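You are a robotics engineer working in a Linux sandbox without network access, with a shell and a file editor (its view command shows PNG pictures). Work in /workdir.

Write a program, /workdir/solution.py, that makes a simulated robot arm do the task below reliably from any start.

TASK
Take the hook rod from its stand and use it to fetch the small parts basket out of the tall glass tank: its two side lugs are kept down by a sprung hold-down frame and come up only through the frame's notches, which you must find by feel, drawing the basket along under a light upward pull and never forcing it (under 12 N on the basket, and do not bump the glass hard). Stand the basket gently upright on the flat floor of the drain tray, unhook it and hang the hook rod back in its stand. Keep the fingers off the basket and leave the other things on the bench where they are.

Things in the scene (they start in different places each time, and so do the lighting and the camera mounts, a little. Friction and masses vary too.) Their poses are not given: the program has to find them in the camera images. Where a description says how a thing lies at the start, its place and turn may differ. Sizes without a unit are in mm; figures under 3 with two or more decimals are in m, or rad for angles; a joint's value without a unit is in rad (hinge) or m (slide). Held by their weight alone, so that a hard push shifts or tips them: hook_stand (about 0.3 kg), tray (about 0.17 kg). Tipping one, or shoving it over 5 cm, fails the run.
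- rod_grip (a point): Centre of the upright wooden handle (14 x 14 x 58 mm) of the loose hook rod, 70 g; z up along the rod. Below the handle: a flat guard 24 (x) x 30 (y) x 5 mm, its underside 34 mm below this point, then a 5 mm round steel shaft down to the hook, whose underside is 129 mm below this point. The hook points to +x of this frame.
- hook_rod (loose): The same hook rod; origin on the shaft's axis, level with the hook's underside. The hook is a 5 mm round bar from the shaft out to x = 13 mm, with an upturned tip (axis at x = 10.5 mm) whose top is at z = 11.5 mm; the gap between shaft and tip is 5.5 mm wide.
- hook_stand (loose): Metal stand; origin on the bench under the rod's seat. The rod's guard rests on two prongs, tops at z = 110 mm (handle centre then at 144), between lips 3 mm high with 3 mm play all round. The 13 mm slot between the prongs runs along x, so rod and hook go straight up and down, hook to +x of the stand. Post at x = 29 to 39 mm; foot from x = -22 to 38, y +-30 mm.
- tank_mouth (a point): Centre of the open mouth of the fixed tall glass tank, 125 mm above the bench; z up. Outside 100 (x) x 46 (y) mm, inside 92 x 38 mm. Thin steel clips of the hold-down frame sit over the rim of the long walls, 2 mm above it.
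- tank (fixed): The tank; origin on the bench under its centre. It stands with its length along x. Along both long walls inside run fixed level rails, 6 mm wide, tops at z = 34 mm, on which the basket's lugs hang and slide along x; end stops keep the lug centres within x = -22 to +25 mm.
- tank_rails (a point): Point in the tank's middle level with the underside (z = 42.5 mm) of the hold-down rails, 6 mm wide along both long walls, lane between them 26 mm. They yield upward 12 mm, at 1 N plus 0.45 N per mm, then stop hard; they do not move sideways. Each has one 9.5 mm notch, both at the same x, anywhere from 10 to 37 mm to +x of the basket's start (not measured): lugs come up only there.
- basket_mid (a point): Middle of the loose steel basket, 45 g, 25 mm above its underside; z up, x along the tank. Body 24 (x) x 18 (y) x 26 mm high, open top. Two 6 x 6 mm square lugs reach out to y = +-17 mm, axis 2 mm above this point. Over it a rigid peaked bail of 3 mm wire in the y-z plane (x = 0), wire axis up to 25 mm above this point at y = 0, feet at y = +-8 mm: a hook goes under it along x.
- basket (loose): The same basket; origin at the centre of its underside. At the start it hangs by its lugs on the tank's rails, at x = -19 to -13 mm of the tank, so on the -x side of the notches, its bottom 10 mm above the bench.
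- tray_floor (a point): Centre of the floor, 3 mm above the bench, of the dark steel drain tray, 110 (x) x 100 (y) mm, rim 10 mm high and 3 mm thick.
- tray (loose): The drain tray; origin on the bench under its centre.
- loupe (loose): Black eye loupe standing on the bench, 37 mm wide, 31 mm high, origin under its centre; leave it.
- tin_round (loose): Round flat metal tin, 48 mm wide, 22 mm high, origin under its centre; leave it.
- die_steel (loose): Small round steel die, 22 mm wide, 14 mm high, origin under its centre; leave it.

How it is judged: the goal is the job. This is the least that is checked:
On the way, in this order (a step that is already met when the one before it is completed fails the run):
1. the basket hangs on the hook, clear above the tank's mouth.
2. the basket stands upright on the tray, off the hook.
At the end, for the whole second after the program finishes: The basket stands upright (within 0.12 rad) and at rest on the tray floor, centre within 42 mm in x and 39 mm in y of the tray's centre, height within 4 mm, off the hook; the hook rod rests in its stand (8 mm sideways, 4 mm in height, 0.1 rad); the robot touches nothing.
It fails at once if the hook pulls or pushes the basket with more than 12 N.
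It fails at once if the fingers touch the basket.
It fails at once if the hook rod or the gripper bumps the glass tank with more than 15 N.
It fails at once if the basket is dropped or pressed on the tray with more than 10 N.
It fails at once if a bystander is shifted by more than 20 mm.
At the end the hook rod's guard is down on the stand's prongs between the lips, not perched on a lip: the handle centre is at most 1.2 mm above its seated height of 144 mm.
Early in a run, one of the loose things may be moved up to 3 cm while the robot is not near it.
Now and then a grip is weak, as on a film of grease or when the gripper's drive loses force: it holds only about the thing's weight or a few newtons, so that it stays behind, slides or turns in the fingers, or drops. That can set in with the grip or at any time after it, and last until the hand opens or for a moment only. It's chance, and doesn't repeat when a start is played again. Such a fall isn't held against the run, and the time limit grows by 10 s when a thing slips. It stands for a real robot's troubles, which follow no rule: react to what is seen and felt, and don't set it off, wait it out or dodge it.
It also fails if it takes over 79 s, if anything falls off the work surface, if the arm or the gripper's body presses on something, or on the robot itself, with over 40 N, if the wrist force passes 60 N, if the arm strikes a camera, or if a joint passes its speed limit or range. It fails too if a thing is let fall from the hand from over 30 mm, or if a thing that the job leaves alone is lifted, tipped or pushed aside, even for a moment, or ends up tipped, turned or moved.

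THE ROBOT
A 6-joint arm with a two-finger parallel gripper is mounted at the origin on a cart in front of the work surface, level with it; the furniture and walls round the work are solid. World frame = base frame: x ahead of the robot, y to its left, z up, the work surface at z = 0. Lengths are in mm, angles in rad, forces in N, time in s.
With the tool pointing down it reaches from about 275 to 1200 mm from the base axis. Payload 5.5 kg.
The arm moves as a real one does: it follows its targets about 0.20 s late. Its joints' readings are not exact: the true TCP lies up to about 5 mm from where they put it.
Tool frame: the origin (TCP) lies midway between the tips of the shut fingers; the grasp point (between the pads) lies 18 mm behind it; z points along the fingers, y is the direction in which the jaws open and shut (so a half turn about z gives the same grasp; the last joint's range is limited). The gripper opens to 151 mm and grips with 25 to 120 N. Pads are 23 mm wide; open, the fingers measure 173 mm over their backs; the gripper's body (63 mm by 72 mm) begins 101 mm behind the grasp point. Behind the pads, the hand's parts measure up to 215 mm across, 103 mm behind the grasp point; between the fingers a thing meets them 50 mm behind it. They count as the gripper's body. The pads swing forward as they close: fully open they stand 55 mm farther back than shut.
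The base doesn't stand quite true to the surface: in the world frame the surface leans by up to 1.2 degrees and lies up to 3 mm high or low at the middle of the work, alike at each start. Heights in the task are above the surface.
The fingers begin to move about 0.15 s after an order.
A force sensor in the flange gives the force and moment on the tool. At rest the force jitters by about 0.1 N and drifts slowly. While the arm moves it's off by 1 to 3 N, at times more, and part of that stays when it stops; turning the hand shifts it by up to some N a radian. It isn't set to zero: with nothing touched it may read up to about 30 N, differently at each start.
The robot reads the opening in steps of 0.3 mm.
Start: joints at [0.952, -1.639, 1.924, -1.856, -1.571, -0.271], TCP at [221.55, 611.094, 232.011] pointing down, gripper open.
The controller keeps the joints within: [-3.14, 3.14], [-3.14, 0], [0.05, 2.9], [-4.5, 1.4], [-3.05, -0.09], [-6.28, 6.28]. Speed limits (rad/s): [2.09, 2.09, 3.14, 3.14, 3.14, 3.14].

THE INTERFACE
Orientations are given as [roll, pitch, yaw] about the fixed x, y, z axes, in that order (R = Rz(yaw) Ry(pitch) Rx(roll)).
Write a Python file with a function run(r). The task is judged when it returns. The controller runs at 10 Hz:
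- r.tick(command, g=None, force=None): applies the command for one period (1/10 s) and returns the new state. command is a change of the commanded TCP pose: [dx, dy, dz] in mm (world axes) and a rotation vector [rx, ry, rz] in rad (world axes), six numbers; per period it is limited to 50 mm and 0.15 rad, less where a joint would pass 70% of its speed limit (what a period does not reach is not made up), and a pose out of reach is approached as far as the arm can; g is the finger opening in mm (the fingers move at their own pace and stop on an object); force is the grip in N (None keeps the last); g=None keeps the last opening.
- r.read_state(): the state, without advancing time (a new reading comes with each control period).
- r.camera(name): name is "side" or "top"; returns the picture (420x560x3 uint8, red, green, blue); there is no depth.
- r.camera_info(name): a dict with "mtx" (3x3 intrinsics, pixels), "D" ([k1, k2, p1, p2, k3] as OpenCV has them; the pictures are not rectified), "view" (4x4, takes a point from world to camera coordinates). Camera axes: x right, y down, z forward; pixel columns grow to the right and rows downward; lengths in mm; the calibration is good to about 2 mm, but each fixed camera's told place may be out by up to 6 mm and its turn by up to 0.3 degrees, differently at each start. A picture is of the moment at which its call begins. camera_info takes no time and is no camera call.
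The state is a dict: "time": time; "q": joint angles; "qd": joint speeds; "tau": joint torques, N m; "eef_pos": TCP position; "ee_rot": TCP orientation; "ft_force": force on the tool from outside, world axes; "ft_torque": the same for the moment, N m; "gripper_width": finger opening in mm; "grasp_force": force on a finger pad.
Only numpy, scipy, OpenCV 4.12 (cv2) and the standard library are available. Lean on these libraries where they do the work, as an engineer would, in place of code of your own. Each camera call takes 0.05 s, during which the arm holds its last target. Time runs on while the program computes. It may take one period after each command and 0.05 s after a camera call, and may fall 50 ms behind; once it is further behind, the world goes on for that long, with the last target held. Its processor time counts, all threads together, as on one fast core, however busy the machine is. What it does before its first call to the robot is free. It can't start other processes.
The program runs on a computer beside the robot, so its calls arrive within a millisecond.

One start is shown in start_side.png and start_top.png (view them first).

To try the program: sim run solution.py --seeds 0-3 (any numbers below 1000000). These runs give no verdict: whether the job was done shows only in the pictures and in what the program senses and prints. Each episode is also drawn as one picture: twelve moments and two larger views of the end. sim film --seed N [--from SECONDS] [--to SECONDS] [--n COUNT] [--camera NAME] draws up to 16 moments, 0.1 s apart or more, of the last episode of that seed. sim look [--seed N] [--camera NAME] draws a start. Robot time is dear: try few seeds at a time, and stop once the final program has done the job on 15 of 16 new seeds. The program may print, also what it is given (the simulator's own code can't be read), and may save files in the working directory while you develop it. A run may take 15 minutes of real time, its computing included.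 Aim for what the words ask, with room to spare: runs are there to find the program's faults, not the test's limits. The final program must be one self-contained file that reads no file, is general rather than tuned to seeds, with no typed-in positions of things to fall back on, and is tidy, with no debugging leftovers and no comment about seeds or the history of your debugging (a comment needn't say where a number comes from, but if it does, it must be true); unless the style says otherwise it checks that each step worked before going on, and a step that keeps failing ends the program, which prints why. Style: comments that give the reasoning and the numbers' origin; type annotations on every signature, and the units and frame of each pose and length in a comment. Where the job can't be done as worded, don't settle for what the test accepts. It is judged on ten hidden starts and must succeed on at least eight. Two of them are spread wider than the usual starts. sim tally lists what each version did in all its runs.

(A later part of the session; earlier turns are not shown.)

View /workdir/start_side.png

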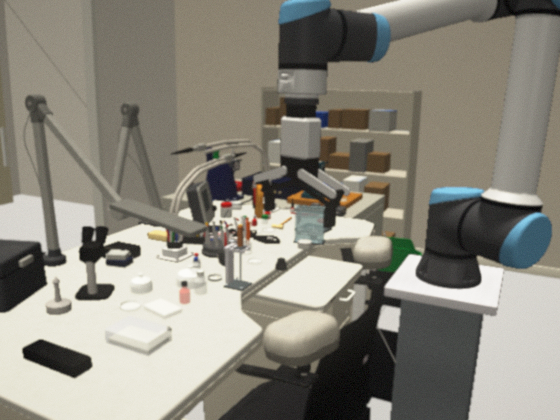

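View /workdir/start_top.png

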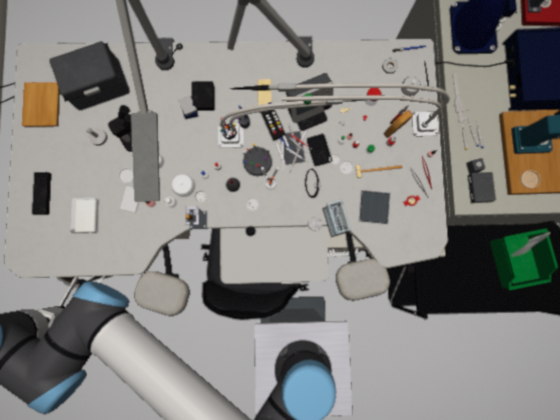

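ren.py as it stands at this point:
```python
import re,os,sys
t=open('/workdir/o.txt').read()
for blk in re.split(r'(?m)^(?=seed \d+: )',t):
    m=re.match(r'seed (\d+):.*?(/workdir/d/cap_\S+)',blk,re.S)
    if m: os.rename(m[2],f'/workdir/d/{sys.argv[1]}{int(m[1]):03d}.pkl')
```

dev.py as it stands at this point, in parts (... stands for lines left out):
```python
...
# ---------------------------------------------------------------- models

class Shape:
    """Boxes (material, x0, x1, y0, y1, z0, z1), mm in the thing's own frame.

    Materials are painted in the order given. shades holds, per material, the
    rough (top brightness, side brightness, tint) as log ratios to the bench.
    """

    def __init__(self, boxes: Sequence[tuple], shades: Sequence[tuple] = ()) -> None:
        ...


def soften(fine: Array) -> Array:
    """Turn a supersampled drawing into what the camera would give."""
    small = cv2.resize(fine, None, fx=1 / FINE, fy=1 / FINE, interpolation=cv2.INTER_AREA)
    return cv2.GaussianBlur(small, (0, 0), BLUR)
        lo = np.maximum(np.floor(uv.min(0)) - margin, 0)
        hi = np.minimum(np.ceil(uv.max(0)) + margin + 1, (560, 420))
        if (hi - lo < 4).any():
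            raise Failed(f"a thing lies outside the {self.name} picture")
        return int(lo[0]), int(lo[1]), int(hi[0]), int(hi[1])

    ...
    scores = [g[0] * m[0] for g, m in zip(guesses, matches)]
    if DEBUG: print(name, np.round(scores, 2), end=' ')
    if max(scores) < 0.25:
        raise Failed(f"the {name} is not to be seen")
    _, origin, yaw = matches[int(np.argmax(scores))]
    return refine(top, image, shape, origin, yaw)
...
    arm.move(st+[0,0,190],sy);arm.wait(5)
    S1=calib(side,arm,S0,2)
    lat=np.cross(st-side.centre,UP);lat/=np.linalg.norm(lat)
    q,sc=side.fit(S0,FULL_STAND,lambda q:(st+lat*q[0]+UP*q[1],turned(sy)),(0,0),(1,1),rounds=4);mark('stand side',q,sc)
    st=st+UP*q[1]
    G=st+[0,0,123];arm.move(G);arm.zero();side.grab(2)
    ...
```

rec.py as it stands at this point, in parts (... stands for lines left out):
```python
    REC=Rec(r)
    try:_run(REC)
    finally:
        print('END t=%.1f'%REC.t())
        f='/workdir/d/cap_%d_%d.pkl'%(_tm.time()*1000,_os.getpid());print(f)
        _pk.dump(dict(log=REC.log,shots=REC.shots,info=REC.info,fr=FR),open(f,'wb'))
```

```bash
cd /workdir; cat > solution.py <<'E'
"""Fetch the parts basket from the glass tank with the hook rod and stand it on the tray.

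The cameras give about 3 mm per pixel and their mounts are only roughly known, so things
are located by fitting drawn box models to the pictures, the cameras are corrected against
the robot's own finger pads, and what must be exact in the tank is found by touch.

Units: mm, rad, N, s. Positions are in the world frame unless a comment names another.
"""
from __future__ import annotations

from typing import Any, Callable, NamedTuple, Optional, Sequence

import cv2
import numpy as np
from scipy.ndimage import gaussian_filter1d, uniform_filter1d
from scipy.spatial.transform import Rotation

cv2.setNumThreads(1)  # processor time counts over all threads, and the pictures are small

Array = np.ndarray
Pose = tuple[Array, Array]          # origin (mm) and 3x3 rotation, world frame
Window = tuple[int, int, int, int]  # left, top, right, bottom (pixels)
UP = np.array([0.0, 0.0, 1.0])


class Failed(Exception):
    """The job cannot go on; the message says why."""


class Retry(Exception):
    """A step did not work out and may be tried again."""


class Slipped(Retry):
    """The grip on the rod has given way."""


def turned(yaw: float) -> Array:
    """Rotation matrix for yaw (rad) about the vertical."""
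    c, s = np.cos(yaw), np.sin(yaw)
    return np.array([[c, -s, 0.0], [s, c, 0.0], [0.0, 0.0, 1.0]])


class Place(NamedTuple):
    """The frame of an upright thing: origin (mm, world) and yaw (rad)."""
    origin: Array
    yaw: float

    def pose(self) -> Pose:
        return self.origin, turned(self.yaw)

    def point(self, x: float, y: float, z: float) -> Array:
        """World position of a point given in this frame (mm)."""
        return self.origin + turned(self.yaw) @ (x, y, z)

    def local(self, point: Array) -> Array:
        """Coordinates in this frame of a world point (mm)."""
        return (point - self.origin) @ turned(self.yaw)

    def shifted(self, x: float, y: float, z: float) -> Place:
        """The same frame moved along its own axes (mm)."""
        return Place(self.point(x, y, z), self.yaw)


# ------------------------------------------------------------------ what things look like

class Shape:
    """Boxes (material, x0, x1, y0, y1, z0, z1), mm in the thing's own frame.

    Materials are painted in rising order. shades gives for each the rough brightness of
    its top and its sides and its blue tint, as log ratios to the bench seen from above.
    """

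    def __init__(self, boxes: Sequence[tuple], shades: Sequence[tuple] = ()) -> None:
        self.material = np.array([b[0] for b in boxes])
        self.corners = np.array([[(x, y, z) for x in b[1:3] for y in b[3:5] for z in b[5:7]]
                                 for b in boxes], float)
        self.looks = np.zeros((256, 2), np.float32)  # by face label, see Camera.draw
        for m, (top, side, tint) in enumerate(shades):
            self.looks[1 + 6 * m:7 + 6 * m] = side, tint
            self.looks[6 + 6 * m, 0] = top


# Sizes are the task's; those it leaves out (plates, screws, fork) and the shades are
# estimates from camera pictures.
SEAT_Z = 15.0  # hook underside over the bench with the rod seated: 144 - 129
DARK, BRIGHT, WOOD = (-0.8, -0.9, 0.15), (0.1, -0.6, 0.1), (-0.3, -1.0, -1.0)
STAND_SHADES = (DARK, BRIGHT, BRIGHT, BRIGHT, BRIGHT, DARK, WOOD)
STAND_BOXES = [
    (0, -22, 38, -30, 30, 0, 5),                                                          # foot
    *[(1, x - 2.5, x + 2.5, y - 2.5, y + 2.5, 5, 6) for x in (-16, 32) for y in (-24, 24)],  # screws
    (2, 29, 39, -16, 16, 5, 106),                                                         # post
    (4, -19, 39, -21, -6.5, 106, 111), (4, -19, 39, 6.5, 21, 106, 111),                   # prongs
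    (4, 29, 39, -6.5, 6.5, 106, 111)]
SEATED_ROD_BOXES = [(3, -2, 2, -2, 2, SEAT_Z, 110), (5, -12, 12, -15, 15, 110, 115),      # shaft, guard
                    (6, -6, 6, -6, 6, 115, 173)]                                          # handle
EMPTY_STAND = Shape(STAND_BOXES, STAND_SHADES)
FULL_STAND = Shape(STAND_BOXES + SEATED_ROD_BOXES, STAND_SHADES)
TANK = Shape([(0, -54, 54, -27, 27, 0, 5), (1, -50, 50, -23, 23, 5, 125),                 # plate, glass
              (2, -41, 41, -18, 18, 45, 45), (3, -41, 41, -11, 11, 42, 42),               # frame, lane
              (4, -28, -4, -9, 9, 36, 36),                                                # basket
              (5, -50, 50, -23, -19, 120, 125), (5, -50, 50, 19, 23, 120, 125),           # rim
              (5, -50, -46, -23, 23, 120, 125), (5, 46, 50, -23, 23, 120, 125)],
             [(-0.6, -0.6, 0.1), (-0.35, -0.35, 0.08), (-0.15, -0.15, 0.1), (-0.3, -0.3, 0.1),
              (-0.15, -0.15, 0.1), (0.05, -0.25, 0.08)])
TRAY = Shape([(0, -54.5, 54.5, -49.5, 49.5, 0, 10)], [DARK])
BASKET = Shape([(0, -12, 12, -9, 9, 0, 26)])


def pads(opening: float) -> Shape:
    """The two finger pads as they show in the pictures, tool frame, at this opening (mm)."""
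    a = opening / 2
    return Shape([(0, -11, 11, a, a + 9, -40, -2), (0, -11, 11, -a - 9, -a, -40, -2)])


# ------------------------------------------------------------------ cameras

PICTURE = (560, 420)  # pixels
FINE = 4              # drawings are supersampled this much, to place edges within a pixel
BLUR = 0.75           # pixels; about the softness of the pictures
FACES = np.array([[0, 1, 3, 2], [4, 5, 7, 6], [0, 1, 5, 4], [2, 3, 7, 6], [0, 2, 6, 4], [1, 3, 7, 5]])


def soften(fine: Array) -> Array:
    """Turn a supersampled drawing into what the camera would give."""
    small = cv2.resize(fine, None, fx=1 / FINE, fy=1 / FINE, interpolation=cv2.INTER_AREA)
    return cv2.GaussianBlur(small, (0, 0), BLUR)


class Camera:
    """A fixed camera, and the fitting of models to its pictures."""

    def __init__(self, r: Any, name: str) -> None:
        info = r.camera_info(name)
        self.r, self.name = r, name
        self.K, self.D = np.array(info["mtx"], float), np.array(info["D"], float)
        view = np.array(info["view"], float)
        self.R = view[:3, :3]                    # rows: the camera's axes, world frame
        self.centre = -self.R.T @ view[:3, 3]    # mm, world frame
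        self.first: Optional[Array] = None

    def grab(self, count: int = 1) -> Array:
        """Mean of some pictures, brought to the exposure of the first so that they compare."""
        image = np.mean([self.r.camera(self.name) for _ in range(count)], axis=0, dtype=np.float32)
        sample = image[::6, ::6].sum(2) + 1
        if self.first is None:
            self.first = sample
        return np.minimum(image * np.float32(np.median(self.first / sample)), 255)

    def project(self, points: Array) -> Array:
        """Pixels of world points (mm), for an array of any shape; the lenses bend only radially."""
        local = (points - self.centre) @ self.R.T
        n = local[..., :2] / local[..., 2:]
        r2 = (n * n).sum(-1, keepdims=True)
        bend = 1 + r2 * (self.D[0] + r2 * (self.D[1] + r2 * self.D[4]))
        return n * bend * self.K.diagonal()[:2] + self.K[:2, 2]

    def at_height(self, pixel: Array, z: float) -> Array:
        """The world point at height z (mm) that shows at this pixel."""
        n = cv2.undistortPoints(np.array(pixel, float).reshape(1, 1, 2), self.K, self.D).ravel()
        ray = self.R.T @ np.append(n, 1.0)
        return self.centre + ray * (z - self.centre[2]) / ray[2]

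    def sample(self, image: Array, points: Array) -> Array:
        """The picture's values at a grid of world points (mm)."""
        return cv2.remap(image, self.project(points).astype(np.float32), None, cv2.INTER_LINEAR)

    def facing(self, point: Array) -> Place:
        """A frame at this world point (mm) with x level and away from the camera."""
        away = point - self.centre
        return Place(point, float(np.arctan2(away[1], away[0])))

    def window(self, shape: Shape, pose: Pose, margin: int) -> Window:
        """The part of the picture that holds the shape, with a margin (pixels)."""
        uv = self.project(shape.corners @ pose[1].T + pose[0]).reshape(-1, 2)
        lo = np.maximum(np.floor(uv.min(0)) - margin, 0)
        hi = np.minimum(np.ceil(uv.max(0)) + margin + 1, PICTURE)
        if (hi - lo < 4).any():
            raise Failed(f"a thing lies outside the {self.name} picture")
        return int(lo[0]), int(lo[1]), int(hi[0]), int(hi[1])

    def draw(self, shape: Shape, pose: Pose, win: Window) -> Array:
        """Supersampled drawing of face labels: 0 behind the shape, else 1 + 6 material + face."""
        uv = self.project(shape.corners @ pose[1].T + pose[0])
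        sixteenths = np.round(((uv - win[:2] + 0.5) * FINE - 0.5) * 16).astype(np.int32)
        eye = pose[1].T @ (self.centre - pose[0])
        visible = np.stack([eye < shape.corners[:, 0], eye > shape.corners[:, 7]], -1).reshape(-1, 6)
        labels = np.zeros(((win[3] - win[1]) * FINE, (win[2] - win[0]) * FINE), np.uint8)
        far_first = -np.linalg.norm(shape.corners.mean(1) - eye, axis=1)
        for b in np.lexsort((far_first, shape.material)):
            for f in np.flatnonzero(visible[b]):
                label = int(1 + 6 * shape.material[b] + f)
                cv2.fillConvexPoly(labels, sixteenths[b, FACES[f]], label, cv2.LINE_8, 4)
        return labels

    def cover(self, shape: Shape, pose: Pose, win: Window) -> Array:
        """The share of each pixel of the window that the shape covers."""
        return soften((self.draw(shape, pose, win) > 0).astype(np.float32))

    def change(self, before: Array, after: Array, shape: Shape, pose: Pose) -> float:
        """Mean difference in grey levels between two pictures where the shape would show."""
        win = self.window(shape, pose, 1)
        crop = np.s_[win[1]:win[3], win[0]:win[2]]
        difference = cv2.GaussianBlur(after[crop] - before[crop], (0, 0), 1.0)  # damps the noise
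        return float(np.abs(difference)[self.cover(shape, pose, win) > 0.7].mean())

    def match(self, cue: Array, shape: Shape, origin: Array, yaws: Array, reach: int) -> tuple[float, Place]:
        """Best correlation of the shape's usual look with the cues, within reach (pixels) of origin."""
        cue = np.maximum(cue, np.float32([shape.looks[:, 0].min(), -9]))  # black neighbours must not dominate
        weight = np.float32([1, 2])                                       # tints are the fainter cue
        best = (-1.0, Place(origin, 0.0))
        for yaw in yaws:
            pose = (origin, turned(yaw))
            win, wide = self.window(shape, pose, 3), self.window(shape, pose, 3 + reach)
            template = soften(shape.looks[self.draw(shape, pose, win)])
            scores = cv2.matchTemplate(cue[wide[1]:wide[3], wide[0]:wide[2]] * weight, template * weight,
                                       cv2.TM_CCOEFF_NORMED)
            _, score, _, corner = cv2.minMaxLoc(scores)
            if score > best[0]:
                pixel = self.project(origin) + corner + wide[:2] - win[:2]
                best = (score, Place(self.at_height(pixel, origin[2]), float(yaw)))
        return best

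    def fit(self, image: Array, shape: Shape, pose_of: Callable[[Array], Pose], steps: Sequence[float],
            empty: Optional[Array] = None, rounds: int = 3) -> tuple[Array, float]:
        """Fit the parameters of pose_of, from zero, so that the drawn shape looks like the picture.

        Each face's colour is solved for, so the lighting does not matter. What lies behind the
        shape comes from the picture `empty`, or is guessed from the surroundings. steps are the
        finite differences, in the parameters' units. Also returns the share of contrast explained.
        """
        p = np.zeros(len(steps))
        for left in reversed(range(rounds)):
            win = self.window(shape, pose_of(p), 6)
            crop = np.s_[win[1]:win[3], win[0]:win[2]]
            hole = (self.cover(shape, pose_of(p), win) > 0.03).astype(np.uint8)
            if left:  # early rounds leave room for the shape to move
                hole = cv2.dilate(hole, np.ones((3, 3), np.uint8))
            inside = hole > 0
            backdrop = (cv2.inpaint(image[crop].astype(np.uint8), hole, 2, cv2.INPAINT_TELEA)
                        if empty is None else empty[crop])
            seen, behind = image[crop][inside], backdrop[inside].astype(float)
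            for _ in range(3):  # Gauss-Newton steps
                labels = self.draw(shape, pose_of(p), win)
                palette, residual, trust = fit_colours(labels, inside, seen, behind)
                slopes = []
                for d in np.diag(steps):
                    a, b = (soften(palette[self.draw(shape, pose_of(q), win)])[inside] for q in (p + d, p - d))
                    slopes.append(((a - b)[:, :3] + (a - b)[:, 3:] * behind).ravel() / 2)
                weighted = np.array(slopes) * np.repeat(trust, 3)
                move = np.linalg.solve(weighted @ np.transpose(slopes) + np.eye(len(p)), weighted @ residual.ravel())
                p += np.clip(1.3 * move, -3, 3) * steps  # overstep: the colours absorb part of each error
        return p, float(1 - (residual ** 2).sum() / max(((seen - behind) ** 2).sum(), 1.0))


def fit_colours(labels: Array, inside: Array, seen: Array, behind: Array) -> tuple[Array, Array, Array]:
    """Robust face colours: (palette of red, green, blue, backdrop share; residuals; pixel weights)."""
    faces = np.flatnonzero(np.bincount(labels.ravel())[1:]) + 1
    cover = np.stack([soften((labels == k).astype(np.float32))[inside] for k in faces], 1)
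    own = seen - (1 - cover.sum(1))[:, None] * behind
    mean = cover.T @ seen / cover.sum(0).clip(1e-6)[:, None]  # a weak prior, for slivers of faces
    trust = np.ones(len(seen))
    for _ in range(3):
        weighted = cover.T * trust
        colours = np.linalg.solve(weighted @ cover + 0.05 * np.eye(len(faces)), weighted @ own + 0.05 * mean)
        residual = own - cover @ colours
        error = np.sqrt((residual ** 2).mean(1))
        trust = 1 / (1 + (error / max(2.5 * np.median(error), 4)) ** 2)  # Cauchy weights
    palette = np.zeros((256, 4), np.float32)
    palette[faces, :3], palette[0, 3] = colours, 1
    return palette, residual, trust


# ------------------------------------------------------------------ finding things from above

CELL = 5  # mm; grid over the part of the bench in front of the robot (world x, y)
AREA_X, AREA_Y = np.arange(320, 820, CELL), np.arange(-600, 560, CELL)
Guess = tuple[float, Array, Array]  # score, origin (mm, world), yaws to try (rad)


def cues(image: Array) -> Array:
    """Brightness and blue-over-red tint as log ratios to the bench, which fills the picture's middle."""
    log = np.log(cv2.GaussianBlur(image, (0, 0), 0.5) + 8)
    both = np.dstack([log.mean(2), log[..., 2] - log[..., 0]])
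    w, h = PICTURE
    return both - np.median(both[h // 4:h * 2 // 3:2, w // 4:w * 3 // 4:2], axis=(0, 1))


def plan_view(top: Camera, picture: Array, z: float) -> Array:
    """The picture laid out on the search grid at height z (mm)."""
    return top.sample(picture, np.stack(np.meshgrid(AREA_X, AREA_Y, [z], indexing="ij"), -1)[:, :, 0])


def peaks(score: Array, count: int) -> list[tuple[int, int]]:
    """The best cells of the search grid, at least 50 mm apart."""
    score, found = score.copy(), []
    for _ in range(count):
        j, i = cv2.minMaxLoc(score)[3]
        found.append((i, j))
        cv2.circle(score, (j, i), 50 // CELL, -9.0, -1)
    return found


def oblongs(plan: Array, length: float, width: float, count: int) -> list[Guess]:
    """Where a rectangle of this size (mm) stands out most from a ring round it."""
    a, b = np.meshgrid(*[np.arange(-17, 18) * CELL] * 2, indexing="ij")
    yaws, scores = np.radians(np.arange(-90, 90, 10)), []
    for yaw in yaws:
        c, s = np.cos(yaw), np.sin(yaw)
        beyond = np.maximum(abs(a * c + b * s) - length / 2, abs(b * c - a * s) - width / 2)
        core, ring = beyond < -3, (beyond > 4) & (beyond < 15)
        scores.append(cv2.filter2D(plan, -1, core / core.sum() - ring / ring.sum()))
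    best, turn = np.max(scores, 0), yaws[np.argmax(scores, 0)]
    return [(float(best[i, j]), np.array([AREA_X[i], AREA_Y[j], 0.0]), turn[i, j] + np.array([-0.1, 0, 0.1]))
            for i, j in peaks(best, count)]


def refine(top: Camera, image: Array, shape: Shape, rough: Place) -> Place:
    """The place on the bench, to a fraction of a pixel."""
    def place(p: Array) -> Place:
        return Place(rough.point(p[0], p[1], 0), rough.yaw + float(p[2]))
    return place(top.fit(image, shape, lambda p: place(p).pose(), (1, 1, 0.03))[0])


def find(top: Camera, image: Array, name: str) -> Place:
    """Search the bench for the "stand" (rod in it), the "tank" or the "tray".

    Steel and glass are bluer than the bench in any light. The tank looks alike from both
    ends; its +x is taken to be the end away from the robot.
    """
    cue = cues(image)
    light, tint = cue[..., 0], cue[..., 1]
    blue = np.clip(tint / 0.05, 0, 1) * (tint < 0.45)  # the arm's caps are bluer still
    if name == "tray":
        shape = TRAY
        guesses = oblongs(plan_view(top, blue * np.clip((-light - 0.3) / 0.2, 0, 1), 8), 110, 100, 2)
    elif name == "tank":
        shape = TANK
        guesses = oblongs(plan_view(top, blue * np.clip((light + 0.8) / 0.25, 0, 1), 70), 112, 56, 4)
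    else:  # a spot of wood amid steel
        shape = FULL_STAND
        spot = cv2.GaussianBlur(np.clip(-tint - 0.2, 0, 0.6), (0, 0), 1.2) * cv2.GaussianBlur(blue, (0, 0), 5)
        guesses = [(1.0, np.array([AREA_X[i], AREA_Y[j], 0.0]), np.radians(np.arange(-180, 180, 18)))
                   for i, j in peaks(plan_view(top, spot, 165), 3)]
    matches = [top.match(cue, shape, origin, yaws, 6) for _, origin, yaws in guesses]
    scores = [guess[0] * match[0] for guess, match in zip(guesses, matches)]
    note(name, np.array(scores))
    if max(scores) < 0.25:
        raise Failed(f"the {name} is not to be seen")
    return refine(top, image, shape, matches[int(np.argmax(scores))][1])


def find_again(top: Camera, image: Array, shape: Shape, last: Place) -> Place:
    """Find a loose thing within 45 mm (13 pixels) of where it was: it may have been moved 30 mm."""
    score, rough = top.match(cues(image), shape, last.origin, last.yaw + np.array([-0.3, -0.15, 0, 0.15, 0.3]), 13)
    note("again", score)
    if score < 0.45:
        raise Failed("the stand or the tray is no longer near where it was seen")
    return refine(top, image, shape, rough)


# ------------------------------------------------------------------ watching the rod from the side

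def side_strip(side: Camera, image: Array, base: Array, nearer: float, across: Array, heights: Array) -> Array:
    """The picture on an upright grid (rows: heights, columns: across; mm from base) that faces the
    camera and lies `nearer` mm in front of base."""
    frame = side.facing(base)
    row = np.array([frame.point(-nearer, a, 0) for a in across])
    return side.sample(image, row + heights[:, None, None] * UP)


def handle_foot(side: Camera, image: Array, near: Array) -> Optional[float]:
    """World height (mm) at which the wooden handle meets the guard, or None if it is hidden.

    near is where that is expected; the search reaches 55 mm below and 15 mm above.
    """
    step, length = 0.5, 116  # mm per row; rows in the 58 mm handle
    heights = np.arange(-65, 85, step)
    strip = side_strip(side, image, near, 7, np.arange(-9.0, 10), heights)
    wood = np.clip((strip[..., 0] - strip[..., 2]) / (strip[..., 0] + strip[..., 2] + 40) / 0.33, 0, 1)
    wood = uniform_filter1d(wood, 3, axis=1)
    rise = gaussian_filter1d(wood, 5, axis=0, order=1) * 12.5  # 1 at a sharp full step
    filled = uniform_filter1d(wood, length, axis=0)[length // 2:-length // 2]
    # Wood may show behind the handle's top, but never behind its foot: the guard is there.
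    score = 2 * filled + rise[:-length] - 0.4 * rise[length:]
    row, column = np.unravel_index(np.argmax(score), score.shape)
    note("foot", filled[row, column], rise[row, column], heights[row])
    if filled[row, column] < 0.6 or rise[row, column] < 0.3:
        return None
    return float(near[2] + heights[row])


def body_edge(side: Camera, image: Array, tcp: Array, yaw: float) -> Optional[float]:
    """World height (mm) at which the gripper's grey body meets its black base, or None if hidden.

    In the pictures that edge is about 170 mm over the TCP and its face 21 mm off the axis.
    """
    slant = max(abs(np.sin(side.facing(tcp).yaw - yaw)), 0.5)
    heights = np.arange(155, 185, 0.5)
    light = side_strip(side, image, tcp, 21 / slant, np.arange(-6.0, 7), heights).mean(axis=(1, 2))
    rise = gaussian_filter1d(light, 4, order=1)
    return float(tcp[2] + heights[np.argmax(rise)]) if rise.max() > 2 else None


# ------------------------------------------------------------------ the arm

DT = 0.1       # s, control period
ACCEL = 700.0  # mm/s2; mild, so that the hanging basket hardly swings
SPIN = 1.4     # rad/s, just under the controller's 0.15 rad per period
LEVER = 0.45   # m, about from the force sensor to the hook
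GRIP = 80.0    # N
OPEN = 40.0    # mm; 13 mm clear on each side of the handle


class Arm:
    """Motion and touch. The hand's attitude is a yaw, that of the axis along which the jaws
    shut, and a tilt (rad) from pointing down about that same axis."""

    def __init__(self, r: Any) -> None:
        self.r = r
        self.state = r.read_state()
        self.target = self.at()                                    # commanded TCP, mm
        self.rot = Rotation.from_euler("xyz", self.state["ee_rot"])  # commanded attitude
        self.yaw, self.tilt = float(self.state["ee_rot"][2]) - np.pi / 2, 0.0
        self.bias = self.wrench()
        self.watch_grip = False

    def at(self) -> Array:
        """The TCP as the joints give it (mm)."""
        return np.array(self.state["eef_pos"], float)

    def wrench(self) -> Array:
        return np.concatenate([self.state["ft_force"], self.state["ft_torque"]])

    def force(self) -> Array:
        """Force on the hook (N, world axes) since zero().

        The level parts come from the moment, which over this lever is ten times less noisy.
        """
        w = self.wrench() - self.bias
        return np.array([-w[4] / LEVER, w[3] / LEVER, w[2]])

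    def grip_is_weak(self) -> bool:
        return bool(self.state["grasp_force"] < 0.6 * GRIP)

    def step(self, target: Array, opening: Optional[float] = None) -> None:
        """One period towards this TCP target (mm) at the present yaw and tilt."""
        rot = (Rotation.from_euler("xz", (self.tilt, self.yaw))
               * Rotation.from_euler("xz", (np.pi, np.pi / 2)))
        self.state = self.r.tick([*(target - self.target), *(rot * self.rot.inv()).as_rotvec()], opening, GRIP)
        self.target, self.rot = target, rot
        if self.watch_grip and self.grip_is_weak():
            raise Slipped("the fingers lost their force")

    def wait(self, ticks: int, opening: Optional[float] = None) -> None:
        for _ in range(ticks):
            self.step(self.target, opening)

    def zero(self, settle: int = 3) -> None:
        """Let the arm catch up, then take what the sensor reads as no load."""
        self.wait(settle)
        samples = []
        for _ in range(3):
            self.wait(1)
            samples.append(self.wrench())
        self.bias = np.mean(samples, 0)

    def move(self, goal: Array, yaw: Optional[float] = None, tilt: Optional[float] = None,
             speed: float = 300.0, guarded: bool = False) -> None:
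        """Send the TCP along a line to goal (mm) at up to speed (mm/s); it arrives 0.3 s after.

        A guarded move stops at forces well over the sensor's errors in motion.
        """
        start = np.array([*self.target, self.yaw, self.tilt])
        way = np.array([*goal, self.yaw if yaw is None else yaw, self.tilt if tilt is None else tilt]) - start
        distance, angle = np.linalg.norm(way[:3]), np.linalg.norm(way[3:])
        cruise = max(distance / speed, angle / SPIN, np.sqrt(distance / ACCEL), DT)
        ramp = max(distance / cruise / ACCEL, angle / cruise / 4.0, DT)
        # A box smoothed by a box is a trapezoid of speed.
        pace = np.convolve(np.ones(int(np.ceil(cruise / DT))), np.ones(int(np.ceil(ramp / DT))))
        for share in np.cumsum(pace) / pace.sum():
            now = start + way * share
            self.yaw, self.tilt = float(now[3]), float(now[4])
            self.step(now[:3])
            if guarded and (abs(self.force()) > (2.5, 2.5, 5.0)).any():
                self.step(self.at() - 2 * way[:3] / distance)
                raise Retry("the rod ran into something")

    def probe(self, direction: Array, reach: float, speed: float, limit: float) -> Optional[Array]:
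        """Creep along a unit direction for reach (mm) at speed (mm/s) until a force of limit (N)
        resists. Returns the TCP (mm) at that moment and backs off 1 mm, or None if nothing did."""
        start = self.target
        for s in np.append(np.arange(speed * DT, reach, speed * DT), [reach] * 3):
            self.step(start + direction * s)
            if -self.force() @ direction > limit:
                hit = self.at()
                self.step(hit - direction)
                return hit
        return None


# ------------------------------------------------------------------ the job

# Heights of the hook's underside over the bench (mm).
TRAVEL_Z = 165.0  # 38 mm over the tank's clips: room for the rod to slide in the fingers
CARRY_Z = 190.0   # the basket, hanging HANG below, clears the clips by 22 mm
RIM_Z = 125.0
PASS_Z = 40.5     # over the basket's body (36) with the hook's tip still under the bail (up to 44)
PULL_Z = 56.5     # the lugs meet the frame at about 53.5; 3 mm more pulls with about 2.8 N
HANG = 41.0       # from the hook's underside down to the hanging basket's, measured by touch

HOLD = 108.0      # TCP over the hook's underside: fingertips 8 mm above the guard
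FOOT = 100.0      # foot of the handle over the hook's underside
BAIL_X = 5.0      # middle of the hook's gap, rod frame
ENTRY_X = 9.0     # shaft, tank frame: the hook's tip (13 out) is 7 mm short of the nearest bail
HOOKED_X = -17.0  # shaft, tank frame: 2 mm past meeting the farthest bail (-19 + 4)
LAST_X = 37.0     # shaft, tank frame: the lugs, trailing by up to 11 mm, are at the end stop
LANE_PLAY = 21.0  # the 26 mm lane less the 5 mm shaft


class Job:
    """The steps of the task, and what is known about the scene.

    The jaws shut along the rod's x, so the hand's yaw is the rod's, the pads centre the rod
    in that direction, and the drag of the basket bears square on them.
    """

    def __init__(self, r: Any) -> None:
        self.arm = Arm(r)
        self.top, self.side = Camera(r, "top"), Camera(r, "side")
        self.hook = -HOLD * UP    # from the TCP to the hook's origin, mm, upright rod's axes
        self.gauge_zero = 0.0     # see sag()
        self.seat_foot = 0.0      # world height (mm) at which the seated handle's foot shows
        self.may_be_askew = False
        self.hooked = False
        self.survey()

    # ---- the rod as a tool

    def hook_at(self, tcp: Optional[Array] = None) -> Array:
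        """World position (mm) of the hook's origin with the TCP here, or where it is now."""
        return (self.arm.at() if tcp is None else tcp) + turned(self.arm.yaw) @ self.hook

    def go(self, point: Array, yaw: Optional[float] = None, speed: float = 300.0, guarded: bool = False) -> None:
        """Bring the hook's origin to a world point (mm)."""
        yaw = self.arm.yaw if yaw is None else yaw
        self.arm.move(point - turned(yaw) @ self.hook, yaw, speed=speed, guarded=guarded)

    def rise_to(self, z: float, speed: float = 150.0) -> None:
        """Bring the hook straight up or down to world height z (mm)."""
        self.go(np.append(self.hook_at(self.arm.target)[:2], z), speed=speed)

    def sag(self) -> Optional[float]:
        """How far (mm) the rod sits below where it is thought to be, or None if it is hidden.

        It is measured against the gripper's body in the same picture, which cancels the errors
        of the camera and of the arm.
        """
        tcp, image = self.arm.at(), self.side.grab(2)
        foot = handle_foot(self.side, image, self.hook_at(tcp) + FOOT * UP)
        edge = body_edge(self.side, image, tcp, self.arm.yaw)
        note("sag", None if foot is None or edge is None else edge - foot + self.hook[2] - self.gauge_zero, None if edge is None else edge - tcp[2])
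        if foot is None or edge is None:
            return None
        return edge - foot + self.hook[2] - self.gauge_zero

    def follow_slip(self) -> bool:
        """Look at the rod; if it has slid by more than the gauge's scatter, take that into account."""
        sag = self.sag()
        if sag is None or abs(sag) < 3.5:
            return False
        print(f"the rod slid {sag:.0f} mm in the fingers")
        self.hook = self.hook - sag * UP
        self.may_be_askew = True
        return True

    def check_grip(self) -> None:
        if self.follow_slip():
            raise Slipped("the rod slides in the fingers")

    def holds_rod(self) -> bool:
        """The 14 mm handle reads 11 mm under full grip."""
        return bool(8 < self.arm.state["gripper_width"] < 17)

    def open_hand(self, opening: float = OPEN) -> None:
        self.arm.watch_grip = False
        self.arm.wait(5, opening)

    def shut_hand(self) -> None:
        self.arm.wait(7, 0.0)
        if not self.holds_rod():
            raise Failed("the fingers shut but the rod is not between them")

    def straighten_rod(self) -> None:
        """Measure how the rod has turned and shifted between the pads, and make up for it.

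        Both show only to a camera that looks along the jaws. The shaft is the line along which
        the picture differs most from the one taken without the rod there.
        """
        point = self.hook_at(self.arm.target)
        self.go(point, self.side.facing(point).yaw)
        self.arm.wait(4)
        point = self.hook_at()
        difference = np.abs(self.side.grab(3) - self.backdrop).sum(2)
        across, heights = np.arange(-45, 45.1, 0.5), np.arange(12.0, 88)
        strip = np.minimum(side_strip(self.side, difference, point, 0, across, heights), 90)
        ridge = gaussian_filter1d(strip, 3, axis=1) - gaussian_filter1d(strip, 12, axis=1)
        slopes = np.arange(-0.3, 0.301, 0.005)
        lines = np.array([np.mean([np.interp(across + s * h, across, row) for h, row in zip(heights, ridge)], 0)
                          for s in slopes])
        i, j = np.unravel_index(np.argmax(lines), lines.shape)
        note("askew", lines[i, j], slopes[i], across[j])
        if lines[i, j] < 4:
            raise Retry("the rod's shaft is not to be seen")
        lean = float(np.arctan(slopes[i]))  # the top leans to +y; a positive tilt takes it back
        self.hook = Rotation.from_euler("x", lean).apply(self.hook + (0, across[j], 0))
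        self.arm.move(point - turned(self.arm.yaw) @ self.hook, tilt=self.arm.tilt + lean)
        self.may_be_askew = False

    # ---- finding things

    def correct(self, camera: Camera, image: Array, empty: Array) -> None:
        """Shift the camera's picture so that the finger pads show where the joints put them."""
        tcp, rot = self.arm.at(), self.arm.rot.as_matrix()
        shape = pads(self.arm.state["gripper_width"])
        # The mounts may be out by 15 mm, more than one fit pulls in: start it from several places.
        fits = []
        for start in ((0, 0), (-7, -7), (-7, 7), (7, -7), (7, 7)):
            p, explained = camera.fit(image, shape, lambda q: (tcp + (q + start) @ camera.R[:2], rot), (1, 1), empty)
            fits.append((explained, p + start))
        explained, shift = max(fits, key=lambda fit: fit[0])
        note(camera.name, explained, shift)
        if explained < 0.6 or np.linalg.norm(shift) > 22:
            raise Failed(f"the {camera.name} camera does not show the finger pads")
        camera.K[:2, 2] += camera.project(tcp + shift @ camera.R[:2]) - camera.project(tcp)

    def survey(self) -> None:
        """Correct both cameras near the stand, find everything, and end above the rod."""
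        arm, top, side = self.arm, self.top, self.side
        bare = top.grab()
        stand = find(top, bare, "stand")
        arm.wait(1, OPEN)
        for attempt in range(3):
            # Tilted, the hand does not hide its pads from above, nor the stand from either camera.
            arm.move(stand.origin + (20, 70, 300), 0.0, -0.8)
            if attempt == 0:
                self.tray = find(top, bare, "tray")
            arm.wait(4)
            above, self.backdrop = top.grab(), side.grab(3)
            self.correct(top, above, bare)
            stand = find_again(top, above, FULL_STAND, stand)
            arm.move(stand.point(0, 0, 195), stand.yaw, 0.0)  # fingertips 22 mm over the handle
            if attempt == 0:
                self.tank = find(top, bare, "tank")
            arm.wait(3)
            beside = side.grab(2)
            moved = side.change(self.backdrop, beside, EMPTY_STAND, stand.pose())
            note("moved", moved)
            if moved < 6:
                break
        else:
            raise Failed("the stand keeps moving")
        self.correct(side, beside, self.backdrop)

        # The side view gives the bench's height there, and a second opinion across its line of sight.
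        frame = side.facing(stand.origin)
        (across, up), explained = side.fit(self.backdrop, FULL_STAND,
                                           lambda p: (frame.point(0, p[0], p[1]), turned(stand.yaw)), (1, 1), rounds=4)
        note("stand side", across, up, explained)
        if explained < 0.7 or abs(across) > 5 or abs(up) > 10:
            across, up = 0.0, 0.0  # a poor fit is worse than none: the grasp allows 8 mm in height
        seen = top.at_height(top.project(stand.point(0, 0, 110)), stand.origin[2] + 110 + up) - 110 * UP
        self.stand = Place(seen + turned(frame.yaw)[:, 1] * across / 2, stand.yaw)
        self.tank = self.tank.shifted(0, 0, up)
        note("places", *self.stand, *self.tank, *self.tray)

    # ---- the rod and its stand

    def take_rod(self) -> None:
        """Grip the rod and draw it up out of the stand; if the grip is weak, put it back and grip anew."""
        arm = self.arm
        for attempt in range(4):
            self.hook = -HOLD * UP
            arm.move(self.stand.point(0, 0, SEAT_Z + HOLD), self.stand.yaw, 0.0, speed=120)
            arm.zero(1)
            self.shut_hand()
            if attempt == 0:
                foot = handle_foot(self.side, self.side.grab(2), self.hook_at() + FOOT * UP)
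                sag = self.sag()
                if foot is None or sag is None:
                    raise Failed("the handle is not to be seen between the fingers")
                self.seat_foot, self.gauge_zero = foot, sag
            else:
                self.follow_slip()
            if arm.grip_is_weak():
                print("the fingers press too weakly: gripping again")
                self.open_hand()
                continue
            self.may_be_askew = False
            try:
                arm.watch_grip = True
                for z in (SEAT_Z + 15, TRAVEL_Z):  # a first look while the rod could not fall far
                    self.go(self.stand.point(0, 0, z), speed=130, guarded=True)
                    arm.wait(3)
                    self.check_grip()
                return
            except Retry as trouble:
                print(f"{trouble}: putting the rod back to grip again")
                arm.watch_grip = False
                arm.wait(2)
                if self.holds_rod():
                    self.follow_slip()
                    self.seat_rod()
                self.open_hand()
        raise Failed("the rod will not come out of its stand")

    def height_over_seat(self) -> Optional[float]:
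        """How far (mm) the rod is seen above where it sat at first, or None if it is hidden."""
        foot = handle_foot(self.side, self.side.grab(2), self.hook_at() + FOOT * UP)
        return None if foot is None else foot - self.seat_foot

    def seat_rod(self) -> None:
        """Lower the rod, from in or over the slot, until its guard lies between the lips."""
        arm, stand = self.arm, self.stand
        if stand.local(self.hook_at())[2] > 100:  # the hook has yet to pass between the prongs
            for y in (0, 4, -4):
                self.go(stand.point(0, y, 119), speed=120)
                arm.zero(2)
                if arm.probe(-UP, 16, 15, 2.5) is None:
                    break
            else:
                raise Failed("the hook does not go into the stand's slot")
        # With 3 mm of play, steps of 3 mm cannot jump over the seat.
        for x, y in ((0, 0), (3, 0), (-3, 0), (0, 3), (0, -3), (3, 3), (-3, -3), (3, -3), (-3, 3)):
            self.go(stand.point(x, y, SEAT_Z + 7), speed=120)
            arm.zero(2)
            self.follow_slip()
            hit = arm.probe(-UP, stand.local(self.hook_at())[2] - SEAT_Z + 3, 5, 1.8)
            arm.wait(2)
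            felt = None if hit is None else stand.local(self.hook_at(hit))[2] - SEAT_Z
            seen = self.height_over_seat()
            note("seat", felt, seen)
            # On a lip the rod is 3 mm high. Having touched, the hand has backed off about 0.7 mm.
            if seen is None:
                high = felt is not None and felt > 1.5
            else:
                high = seen > (1.5 if hit is None else 2.2)
            if not high:
                return
            self.rise_to(stand.origin[2] + SEAT_Z + 7)
        raise Failed("the rod's guard does not go down between the lips")

    def hang_rod(self) -> None:
        """Carry the rod back, seat it, let go and withdraw."""
        arm, over = self.arm, self.stand.point(0, 0, TRAVEL_Z)
        if self.may_be_askew:
            self.go(over, self.side.facing(over).yaw)
            arm.wait(3)
            self.follow_slip()
            self.straighten_rod()
        self.go(over, self.stand.yaw)
        arm.wait(2)
        if not self.holds_rod():
            raise Failed("the rod fell on the way back")
        if self.follow_slip():
            self.straighten_rod()
            self.go(over, self.stand.yaw)
        for _ in range(3):
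            self.seat_rod()
            self.open_hand()
            left = self.height_over_seat()
            note("left", left)
            if left is None or left < 1.8:
                arm.move(self.stand.point(0, 0, 230))
                arm.wait(4)
                return
            print("the rod sits on a lip: seating it again")
            self.shut_hand()
            self.rise_to(self.stand.origin[2] + SEAT_Z + 7)
        raise Failed("the rod does not stay in its seat")

    # ---- in the tank

    def in_tank(self) -> Array:
        """The hook's origin in the tank's frame (mm)."""
        return self.tank.local(self.hook_at())

    def enter_tank(self) -> None:
        """Feel the tank's height and middle, ending in the lane on the +x side of the basket.

        The hook is turned to the tank's -x: behind the basket there is hardly room to lower it.
        """
        arm = self.arm
        # The hook, 15 mm long, lies across the 4 mm end wall with 5 mm to spare either way.
        self.go(self.tank.point(53, 0, TRAVEL_Z), self.tank.yaw - np.pi)
        arm.wait(2)
        self.check_grip()
        self.go(self.tank.point(53, 0, RIM_Z + 7), speed=60)
        arm.zero(2)
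        hit = arm.probe(-UP, 15, 4, 1.5)  # the arm yields about 8 N per mm, hence so slowly
        if hit is None:
            self.check_grip()
            raise Retry("the tank's rim was not felt")
        note("rim", self.tank.local(self.hook_at(hit))[2] - RIM_Z)
        self.tank = self.tank.shifted(0, 0, self.tank.local(self.hook_at(hit))[2] - RIM_Z + 0.3)
        self.go(self.tank.point(53, 0, RIM_Z + 6))
        self.go(self.tank.point(ENTRY_X, 0, RIM_Z + 6))
        self.go(self.tank.point(ENTRY_X, 0, PASS_Z + 12), speed=90, guarded=True)
        self.go(self.tank.point(ENTRY_X, 0, PASS_Z), speed=20, guarded=True)
        arm.zero(2)

        across, edges = turned(self.tank.yaw)[:, 1], []
        for way, reach in ((1, 19), (-1, 8)):
            hit = arm.probe(way * across, reach, 8, 0.3)
            if hit is None:  # a weak grip lets the rod turn before it pushes that hard
                raise Slipped("the rail does not resist the rod")
            edges.append(self.tank.local(self.hook_at(hit))[1])
            if way == 1:
                self.go(self.tank.point(ENTRY_X, edges[0] - LANE_PLAY + 3, PASS_Z), speed=40)
        note("lane", np.mean(edges), edges[0] - edges[1])
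        if abs(edges[0] - edges[1] - LANE_PLAY) > 3:
            raise Retry("the lane feels the wrong width")
        self.tank = self.tank.shifted(0, float(np.mean(edges)), 0)

    def hook_bail(self) -> None:
        """Slide the hook under the bail until the shaft has met it, wherever the basket hangs."""
        self.go(self.tank.point(ENTRY_X, 0, PASS_Z))
        self.arm.wait(2)
        self.check_grip()
        if self.arm.probe(-turned(self.tank.yaw)[:, 0], ENTRY_X - HOOKED_X, 12, 1.0) is not None:
            raise Retry("the hook is blocked on its way under the bail")
        self.go(self.tank.point(HOOKED_X + 1.5, 0, PASS_Z))  # the bail is now mid-gap
        self.hooked = True

    def pull(self) -> Optional[float]:
        """Lift the lugs against the frame. Returns the pull (N), or None if nothing holds back."""
        arm = self.arm
        arm.zero(1)
        for z in (PULL_Z, PULL_Z + 2, PULL_Z + 4):
            if arm.probe(UP, z - self.in_tank()[2], 12, 4.0) is not None:
                arm.wait(2)
            pulls = []
            for _ in range(3):
                arm.wait(1)
                pulls.append(-arm.force()[2])
            note("pull", self.in_tank(), np.mean(pulls))
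            if np.mean(pulls) > 2.2:
                if self.in_tank()[2] < PULL_Z - 3.5:  # the tip is 6.5 mm higher than the gap
                    self.hooked = False
                    raise Retry("the bail rests on the hook's tip")
                return float(np.mean(pulls))
        self.check_grip()
        return None

    def draw_to_notch(self, pull: float, end: float) -> bool:
        """Draw the basket towards tank x = end (mm) until the frame snaps down past the lugs.

        The pull (N) then falls to the basket's weight, 0.45 N; the line is drawn half way.
        """
        arm = self.arm
        x, y, z = self.tank.local(self.hook_at(arm.target))
        slack_at = None
        for x in np.linspace(x, end, int(abs(end - x) / (7 * DT)) + 2)[1:]:  # 7 mm/s
            arm.step(self.tank.point(x, y, z) - turned(arm.yaw) @ self.hook)
            force = arm.force()
            if np.hypot(force[0], force[1]) > 2.5 or -force[2] > 7:
                break
            if -force[2] > (pull + 0.45) / 2:
                slack_at = None
            elif slack_at is None:
                slack_at = arm.at()
            else:  # twice running is no noise
                arm.step(slack_at)
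                arm.wait(1)
                note("notch", self.in_tank())
                self.check_grip()  # a sliding rod would slacken the pull too
                return True
        arm.step(arm.at())
        return False

    def free_basket(self) -> None:
        """Bring the lugs up through the notches."""
        arm = self.arm
        pull, end = self.pull(), LAST_X
        for _ in range(5):
            if pull is None or self.draw_to_notch(pull, end):
                held = arm.target
                # Under the frame, 12 mm more would take over 6 N; through the notches, nothing.
                if arm.probe(UP, 12, 12, 3.5) is None:
                    return
                arm.move(held)
                arm.wait(3)
                pull = pull or 2.8
            else:
                end = HOOKED_X if end == LAST_X else LAST_X
        raise Retry("the notches were not found")

    def lift_basket(self) -> None:
        """Raise the basket clear of the tank and see that it came along."""
        x, y, _ = self.tank.local(self.hook_at(self.arm.target))
        self.go(self.tank.point(x, y, CARRY_Z), speed=90, guarded=True)
        self.arm.watch_grip = False  # from here on the nearest support is the tray
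        self.arm.wait(3)
        self.follow_slip()
        hanging = Place(self.hook_at(), self.arm.yaw).shifted(BAIL_X, 0, -HANG)
        change = self.side.change(self.backdrop, self.side.grab(2), BASKET, hanging.pose())
        note("basket", change)
        if change < 6:
            self.hooked = False
            raise Retry("the hook came up empty")

    def regrip_in_tank(self) -> None:
        """Stand the rod on the floor of the tank or the basket, where the walls keep it up, and
        take it afresh."""
        arm = self.arm
        arm.wait(3)
        self.follow_slip()
        x, y, z = self.in_tank()
        if not self.hooked:
            if z > RIM_Z - 5 or abs(x) > 46 or abs(y) > 19:
                if not self.holds_rod():
                    raise Failed("the rod fell outside the tank")
                self.rise_to(self.tank.origin[2] + max(z, RIM_Z + 15))
                self.go(self.tank.point(20, 0, RIM_Z + 15), self.tank.yaw - np.pi)
                z = PASS_Z + 12
            x, y = 20.0, 0.0  # hook and basket are 8 mm apart
        if self.holds_rod():
            self.go(self.tank.point(x, y, min(z, PASS_Z + 12)), speed=60)
            arm.zero(2)
            # A weak grip lets the rod slide back up unfelt; it then rests there all the same.
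            floor = 12.0 if self.hooked else 4.0
            if arm.probe(-UP, max(self.in_tank()[2] - floor - 6, 0.1), 15, 2.0) is None:
                arm.probe(-UP, 9, 5, 2.0)
        self.open_hand(22.0)
        foot = handle_foot(self.side, self.side.grab(2), self.tank.point(x, y, FOOT + 45))
        note("regrip", self.in_tank(), foot)
        self.hook = np.array([0, self.hook[1], -HOLD])
        self.go(self.tank.point(x, y, 12.0 if self.hooked else 4.0), speed=80)
        arm.wait(2)
        self.shut_hand()
        self.may_be_askew = True
        self.go(self.tank.point(x, y, PASS_Z), speed=60)
        arm.wait(3)
        self.follow_slip()

    def fetch_basket(self) -> None:
        """From the rod over its stand to the basket hanging over the tank."""
        for _ in range(4):
            try:
                self.arm.watch_grip = True
                if not self.hooked:
                    self.rise_to(self.tank.origin[2] + TRAVEL_Z)
                    if self.may_be_askew:
                        self.straighten_rod()
                    self.enter_tank()
                    self.hook_bail()
                self.free_basket()
                self.lift_basket()
                return
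            except Retry as trouble:
                print(f"{trouble}: trying again")
                self.arm.watch_grip = False
                if isinstance(trouble, Slipped):
                    self.regrip_in_tank()
                elif self.in_tank()[2] < RIM_Z - 5:  # drop out of the bail and back away from it
                    self.rise_to(self.tank.origin[2] + PASS_Z, 30)
                    if not self.hooked:
                        self.go(self.tank.point(ENTRY_X, 0, PASS_Z), speed=30)
        raise Failed("the basket does not come out of the tank")

    # ---- on the tray

    def look_down(self) -> Array:
        """A top picture with the hand just beyond the tray, where it hides neither tray nor stand."""
        self.go(self.top.facing(self.tray.origin).point(70, 0, CARRY_Z), speed=220)
        self.arm.wait(2)
        return self.top.grab()

    def set_basket_down(self) -> None:
        """Stand the basket in the middle of the tray and take the hook out of its bail."""
        arm = self.arm
        self.tray = Place(np.append(self.tray.origin[:2], self.tank.origin[2]), self.tray.yaw)
        before = self.look_down()
        self.tray = find_again(self.top, before, TRAY, self.tray)
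        stand = find_again(self.top, before, EMPTY_STAND, self.stand)
        note("stand moved", stand.origin - self.stand.origin, stand.yaw - self.stand.yaw, *self.tray)
        if np.linalg.norm(stand.origin - self.stand.origin) > 2.5:  # else the grasp itself is the better measure
            self.stand = stand
        spot = Place(self.tray.point(0, 0, 3), arm.yaw)  # the basket's underside, with the rod's axes
        # The tip clears the bail 6.5 mm below where the basket lands, and the hook would meet the
        # basket's rim 15 mm below: aim between the two, and lower if the basket comes up again.
        for drop in (11.0, 14.0, 17.0):
            self.go(spot.point(-BAIL_X, 0, HANG + 25), speed=150)
            arm.wait(2)
            self.follow_slip()
            if not self.holds_rod():
                raise Failed("the rod fell with the basket on it")
            self.go(spot.point(-BAIL_X, 0, HANG + 6), speed=50)
            arm.zero(1)
            hit = arm.probe(-UP, 6 + drop, 10, 2.0)
            out = arm.target - 15 * turned(arm.yaw)[:, 0]  # the tip then is 5 mm past the wire
            if hit is not None:
                out += 3 * UP
            arm.move(out, speed=15)
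            arm.wait(2)
            note("unhook", hit, arm.force())
            self.rise_to(spot.origin[2] + 70, 60)  # the bail's top is at 52
            change = self.top.change(before, self.look_down(), BASKET, spot.pose())
            note("on tray", change)
            if change > 10:
                return
            print("the basket is still on the hook: trying lower")
        raise Failed("the basket does not come off the hook")


def note(*values: Any) -> None:
    pass


def run(r: Any) -> None:
    try:
        job = Job(r)
        job.take_rod()
        job.fetch_basket()
        job.set_basket_down()
        job.hang_rod()
        print("done: the basket is on the tray and the rod in its stand")
    except (Failed, Retry) as trouble:
        print(f"stopped: {trouble}")
E
cat >> rec.py <<'E'
def note(*a): print('%.1f'%REC.t(),*[np.round(x,2) if not isinstance(x,str) and x is not None else x for x in a])
_oi=Job.__init__
def _ni(s,r):
    FR['job']=s;_oi(s,r)
Job.__init__=_ni
E
sed -i "s/        print('END t=/        j=FR.pop('job',None)\n        if j is not None and hasattr(j,'tank'): FR.update(tk=j.tank.origin,ty=j.tank.yaw,H=np.array([0,0,108.]))\n        g=np.array([[s['time'],s['grasp_force'],s['gripper_width']] for s in REC.log]);k=(g[:,1]<60)\&(g[:,2]<15);print('lowgrip',np.round(g[k,0],1)[:30])\n        print('END t=/" rec.py
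cat > go.sh <<'E'
#!/bin/bash
cd /workdir; cat solution.py rec.py $3 > dev.py; sim run dev.py --seeds $1 > o.txt; python3 ren.py ${2:-r}; cat o.txt >> all.txt; grep -v -e '/workdir/' -e ' foot ' -e 'printed:' o.txt
E
chmod +x go.sh; ./go.sh 0-2
```

```text
seed 0: ran (67.06 s, 0.61 s of it while the program computed)
  peaks (forces smoothed over 0.04 s; joint_speed as a share of its limit): {'wrist_N': 30.2, 'joint_speed': 0.35}
    0.1 stand [0.79 0.41 0.25]
    1.9 tray [0.9  0.51]
    2.6 top 0.89 [-0.84 -5.82]
    2.6 again 0.79
    3.6 tank [0.75 0.08 0.22 0.18]
    4.1 moved 0.73
    4.1 side 0.96 [-1.53 10.45]
    4.2 stand side 0.37 -0.74 0.98
    4.2 places [477.63 349.57  -0.74] -0.29 [497.91  57.53  -0.74] -0.4 [ 481.96 -199.86    0.  ] 0.12
    6.3 sag 71.5 172.0
    7.0 sag 0.0 172.0
    8.6 sag -3.5 170.5
    the rod slid -4 mm in the fingers
    the rod slides in the fingers: putting the rod back to grip again
    8.9 sag 0.0 170.5
    12.7 sag -4.5 171.5
    the rod slid -4 mm in the fingers
    13.9 seat 8.58 8.02
    14.7 sag 7.5 172.0
    the rod slid 8 mm in the fingers
    15.3 seat 0.92 -0.25
    17.1 sag 0.0 172.0
    17.8 sag 0.0 172.0
    19.4 sag -2.0 170.5
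    22.5 sag None 171.5
    25.1 rim 2.23
    31.5 lane 5.79 22.02
    32.1 sag None 172.5
    36.9 pull [-1.574e+01 -3.000e-02  5.625e+01] 3.47
    42.7 notch [2.180e+01 3.000e-02 5.631e+01]
    42.8 sag None 173.0
    45.9 sag None 171.5
    46.0 basket 66.94
    48.1 again 0.92
    48.1 again 0.65
    48.1 stand moved [-0.53 -0.78  0.  ] -0.01 [ 477.13 -217.72    1.8 ] 0.11
    49.5 sag -3.5 173.0
    53.5 unhook None [-0.    0.01  0.67]
    55.4 on tray 36.35
    58.4 sag -1.5 170.5
    62.1 sag 0.0 171.5
    64.0 seat 0.6 0.02
    64.6 left 0.51
    done: the basket is on the tray and the rod in its stand
    lowgrip []
    END t=65.7
seed 1: stopped at 79.00 s: out of time (79.0 s, 0.86 s of it while the program computed)
  peaks (forces smoothed over 0.04 s; joint_speed as a share of its limit): {'wrist_N': 8.55, 'joint_speed': 0.44}
    0.1 stand [0.89 0.42 0.3 ]
    2.1 tray [0.95 0.25]
    2.7 top 0.91 [-5.85  3.01]
    2.7 again 0.89
    3.8 tank [0.68 0.22 0.14 0.08]
    4.3 moved 0.93
    4.4 side 0.91 [ 2.8  -0.03]
    4.5 stand side 1.25 -1.48 0.97
    4.5 places [485.39 395.19  -1.48] 0.27 [534.12 -86.72  -1.48] 0.03 [ 493.51 -270.76    0.  ] 0.39
    6.6 sag 69.5 171.0
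    the fingers press too weakly: gripping again
    8.4 sag 1.0 171.0
    9.1 sag 0.5 170.5
    10.7 sag -2.0 169.5
    13.9 sag 0.5 170.0
    16.2 rim 3.4
    22.3 lane 2.22 22.73
    22.9 sag -5.0 171.5
    the rod slid -5 mm in the fingers
    the rod slides in the fingers: trying again
    23.3 sag -0.5 171.5
    27.8 regrip [ 1.994e+01 -1.000e-02  9.460e+00] 123.72
    29.9 sag -3.5 171.5
    the rod slid -4 mm in the fingers
    33.3 askew 25.18 0.01 5.0
    35.5 sag 6.5 170.0
    the rod slid 6 mm in the fingers
    the rod slides in the fingers: trying again
    35.9 sag -0.5 170.0
    44.2 regrip [20.07 -0.07  2.53] 123.72
    46.3 sag None 171.0
    49.8 askew 25.52 0.03 1.0
    52.0 sag 3.0 169.5
    54.9 rim 1.01
    59.8 lane -6.14 21.95
    60.4 sag -2.0 170.0
    65.2 pull [-15.69   0.13  56.24] 2.65
    69.6 notch [1.259e+01 4.000e-02 5.633e+01]
    69.7 sag -0.5 169.5
    72.8 sag 1.5 170.0
    72.9 basket 39.02
    74.6 again 0.96
    74.7 again 0.86
    74.7 stand moved [-0.38 -0.37  0.  ] -0.0 [ 519.57 -287.42    3.53] 0.39
    76.1 sag -0.5 169.0
    lowgrip [6.3 6.4 6.7]
seed 2: ran (40.94 s, 0.79 s of it while the program computed)
  peaks (forces smoothed over 0.04 s; joint_speed as a share of its limit): {'wrist_N': 9.11, 'joint_speed': 0.37}
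    0.2 stand [0.86 0.42 0.26]
    2.4 tray [0.97 0.13]
    3.1 top 0.89 [-2.61 -5.98]
    3.1 again 0.86
    4.0 tank [0.61 0.26 0.15 0.11]
    4.5 moved 0.61
    4.6 side 0.94 [-8.44  5.54]
    4.6 stand side 2.14 -1.47 0.97
    4.6 places [491.62 286.72  -1.47] -0.25 [579.28 -26.59  -1.47] -0.3 [ 443.83 -339.18    0.  ] 0.22
    6.7 sag 73.0 172.5
    7.4 sag -2.0 172.5
    9.0 sag -3.5 172.0
    the rod slid -4 mm in the fingers
    the rod slides in the fingers: putting the rod back to grip again
    9.3 sag 0.5 172.0
    13.1 sag 4.0 173.0
    the rod slid 4 mm in the fingers
    14.3 seat 0.07 0.6
    16.1 sag -7.5 172.5
    the rod slid -8 mm in the fingers
    16.8 sag 7.5 172.5
    the rod slid 8 mm in the fingers
    the rod slides in the fingers: putting the rod back to grip again
    17.1 sag 0.0 172.5
    17.8 sag -7.0 172.5
    the rod slid -7 mm in the fingers
    19.7 seat 7.61 0.62
    21.5 sag -0.5 172.5
    22.2 sag -2.0 172.5
    23.8 sag -3.5 172.0
    the rod slid -4 mm in the fingers
    the rod slides in the fingers: putting the rod back to grip again
    24.1 sag 3.5 172.0
    the rod slid 4 mm in the fingers
    27.8 sag -0.0 172.5
    29.7 seat 0.59 0.6
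    31.5 sag -0.5 172.5
    32.2 sag -1.5 173.0
    33.8 sag -3.5 172.0
    the rod slid -4 mm in the fingers
    the rod slides in the fingers: putting the rod back to grip again
    34.1 sag 1.0 172.0
    37.9 sag 3.5 172.5
    the rod slid 4 mm in the fingers
    39.1 seat 0.59 0.59
    stopped: the rod will not come out of its stand
    lowgrip []
    END t=39.6
3 run
```

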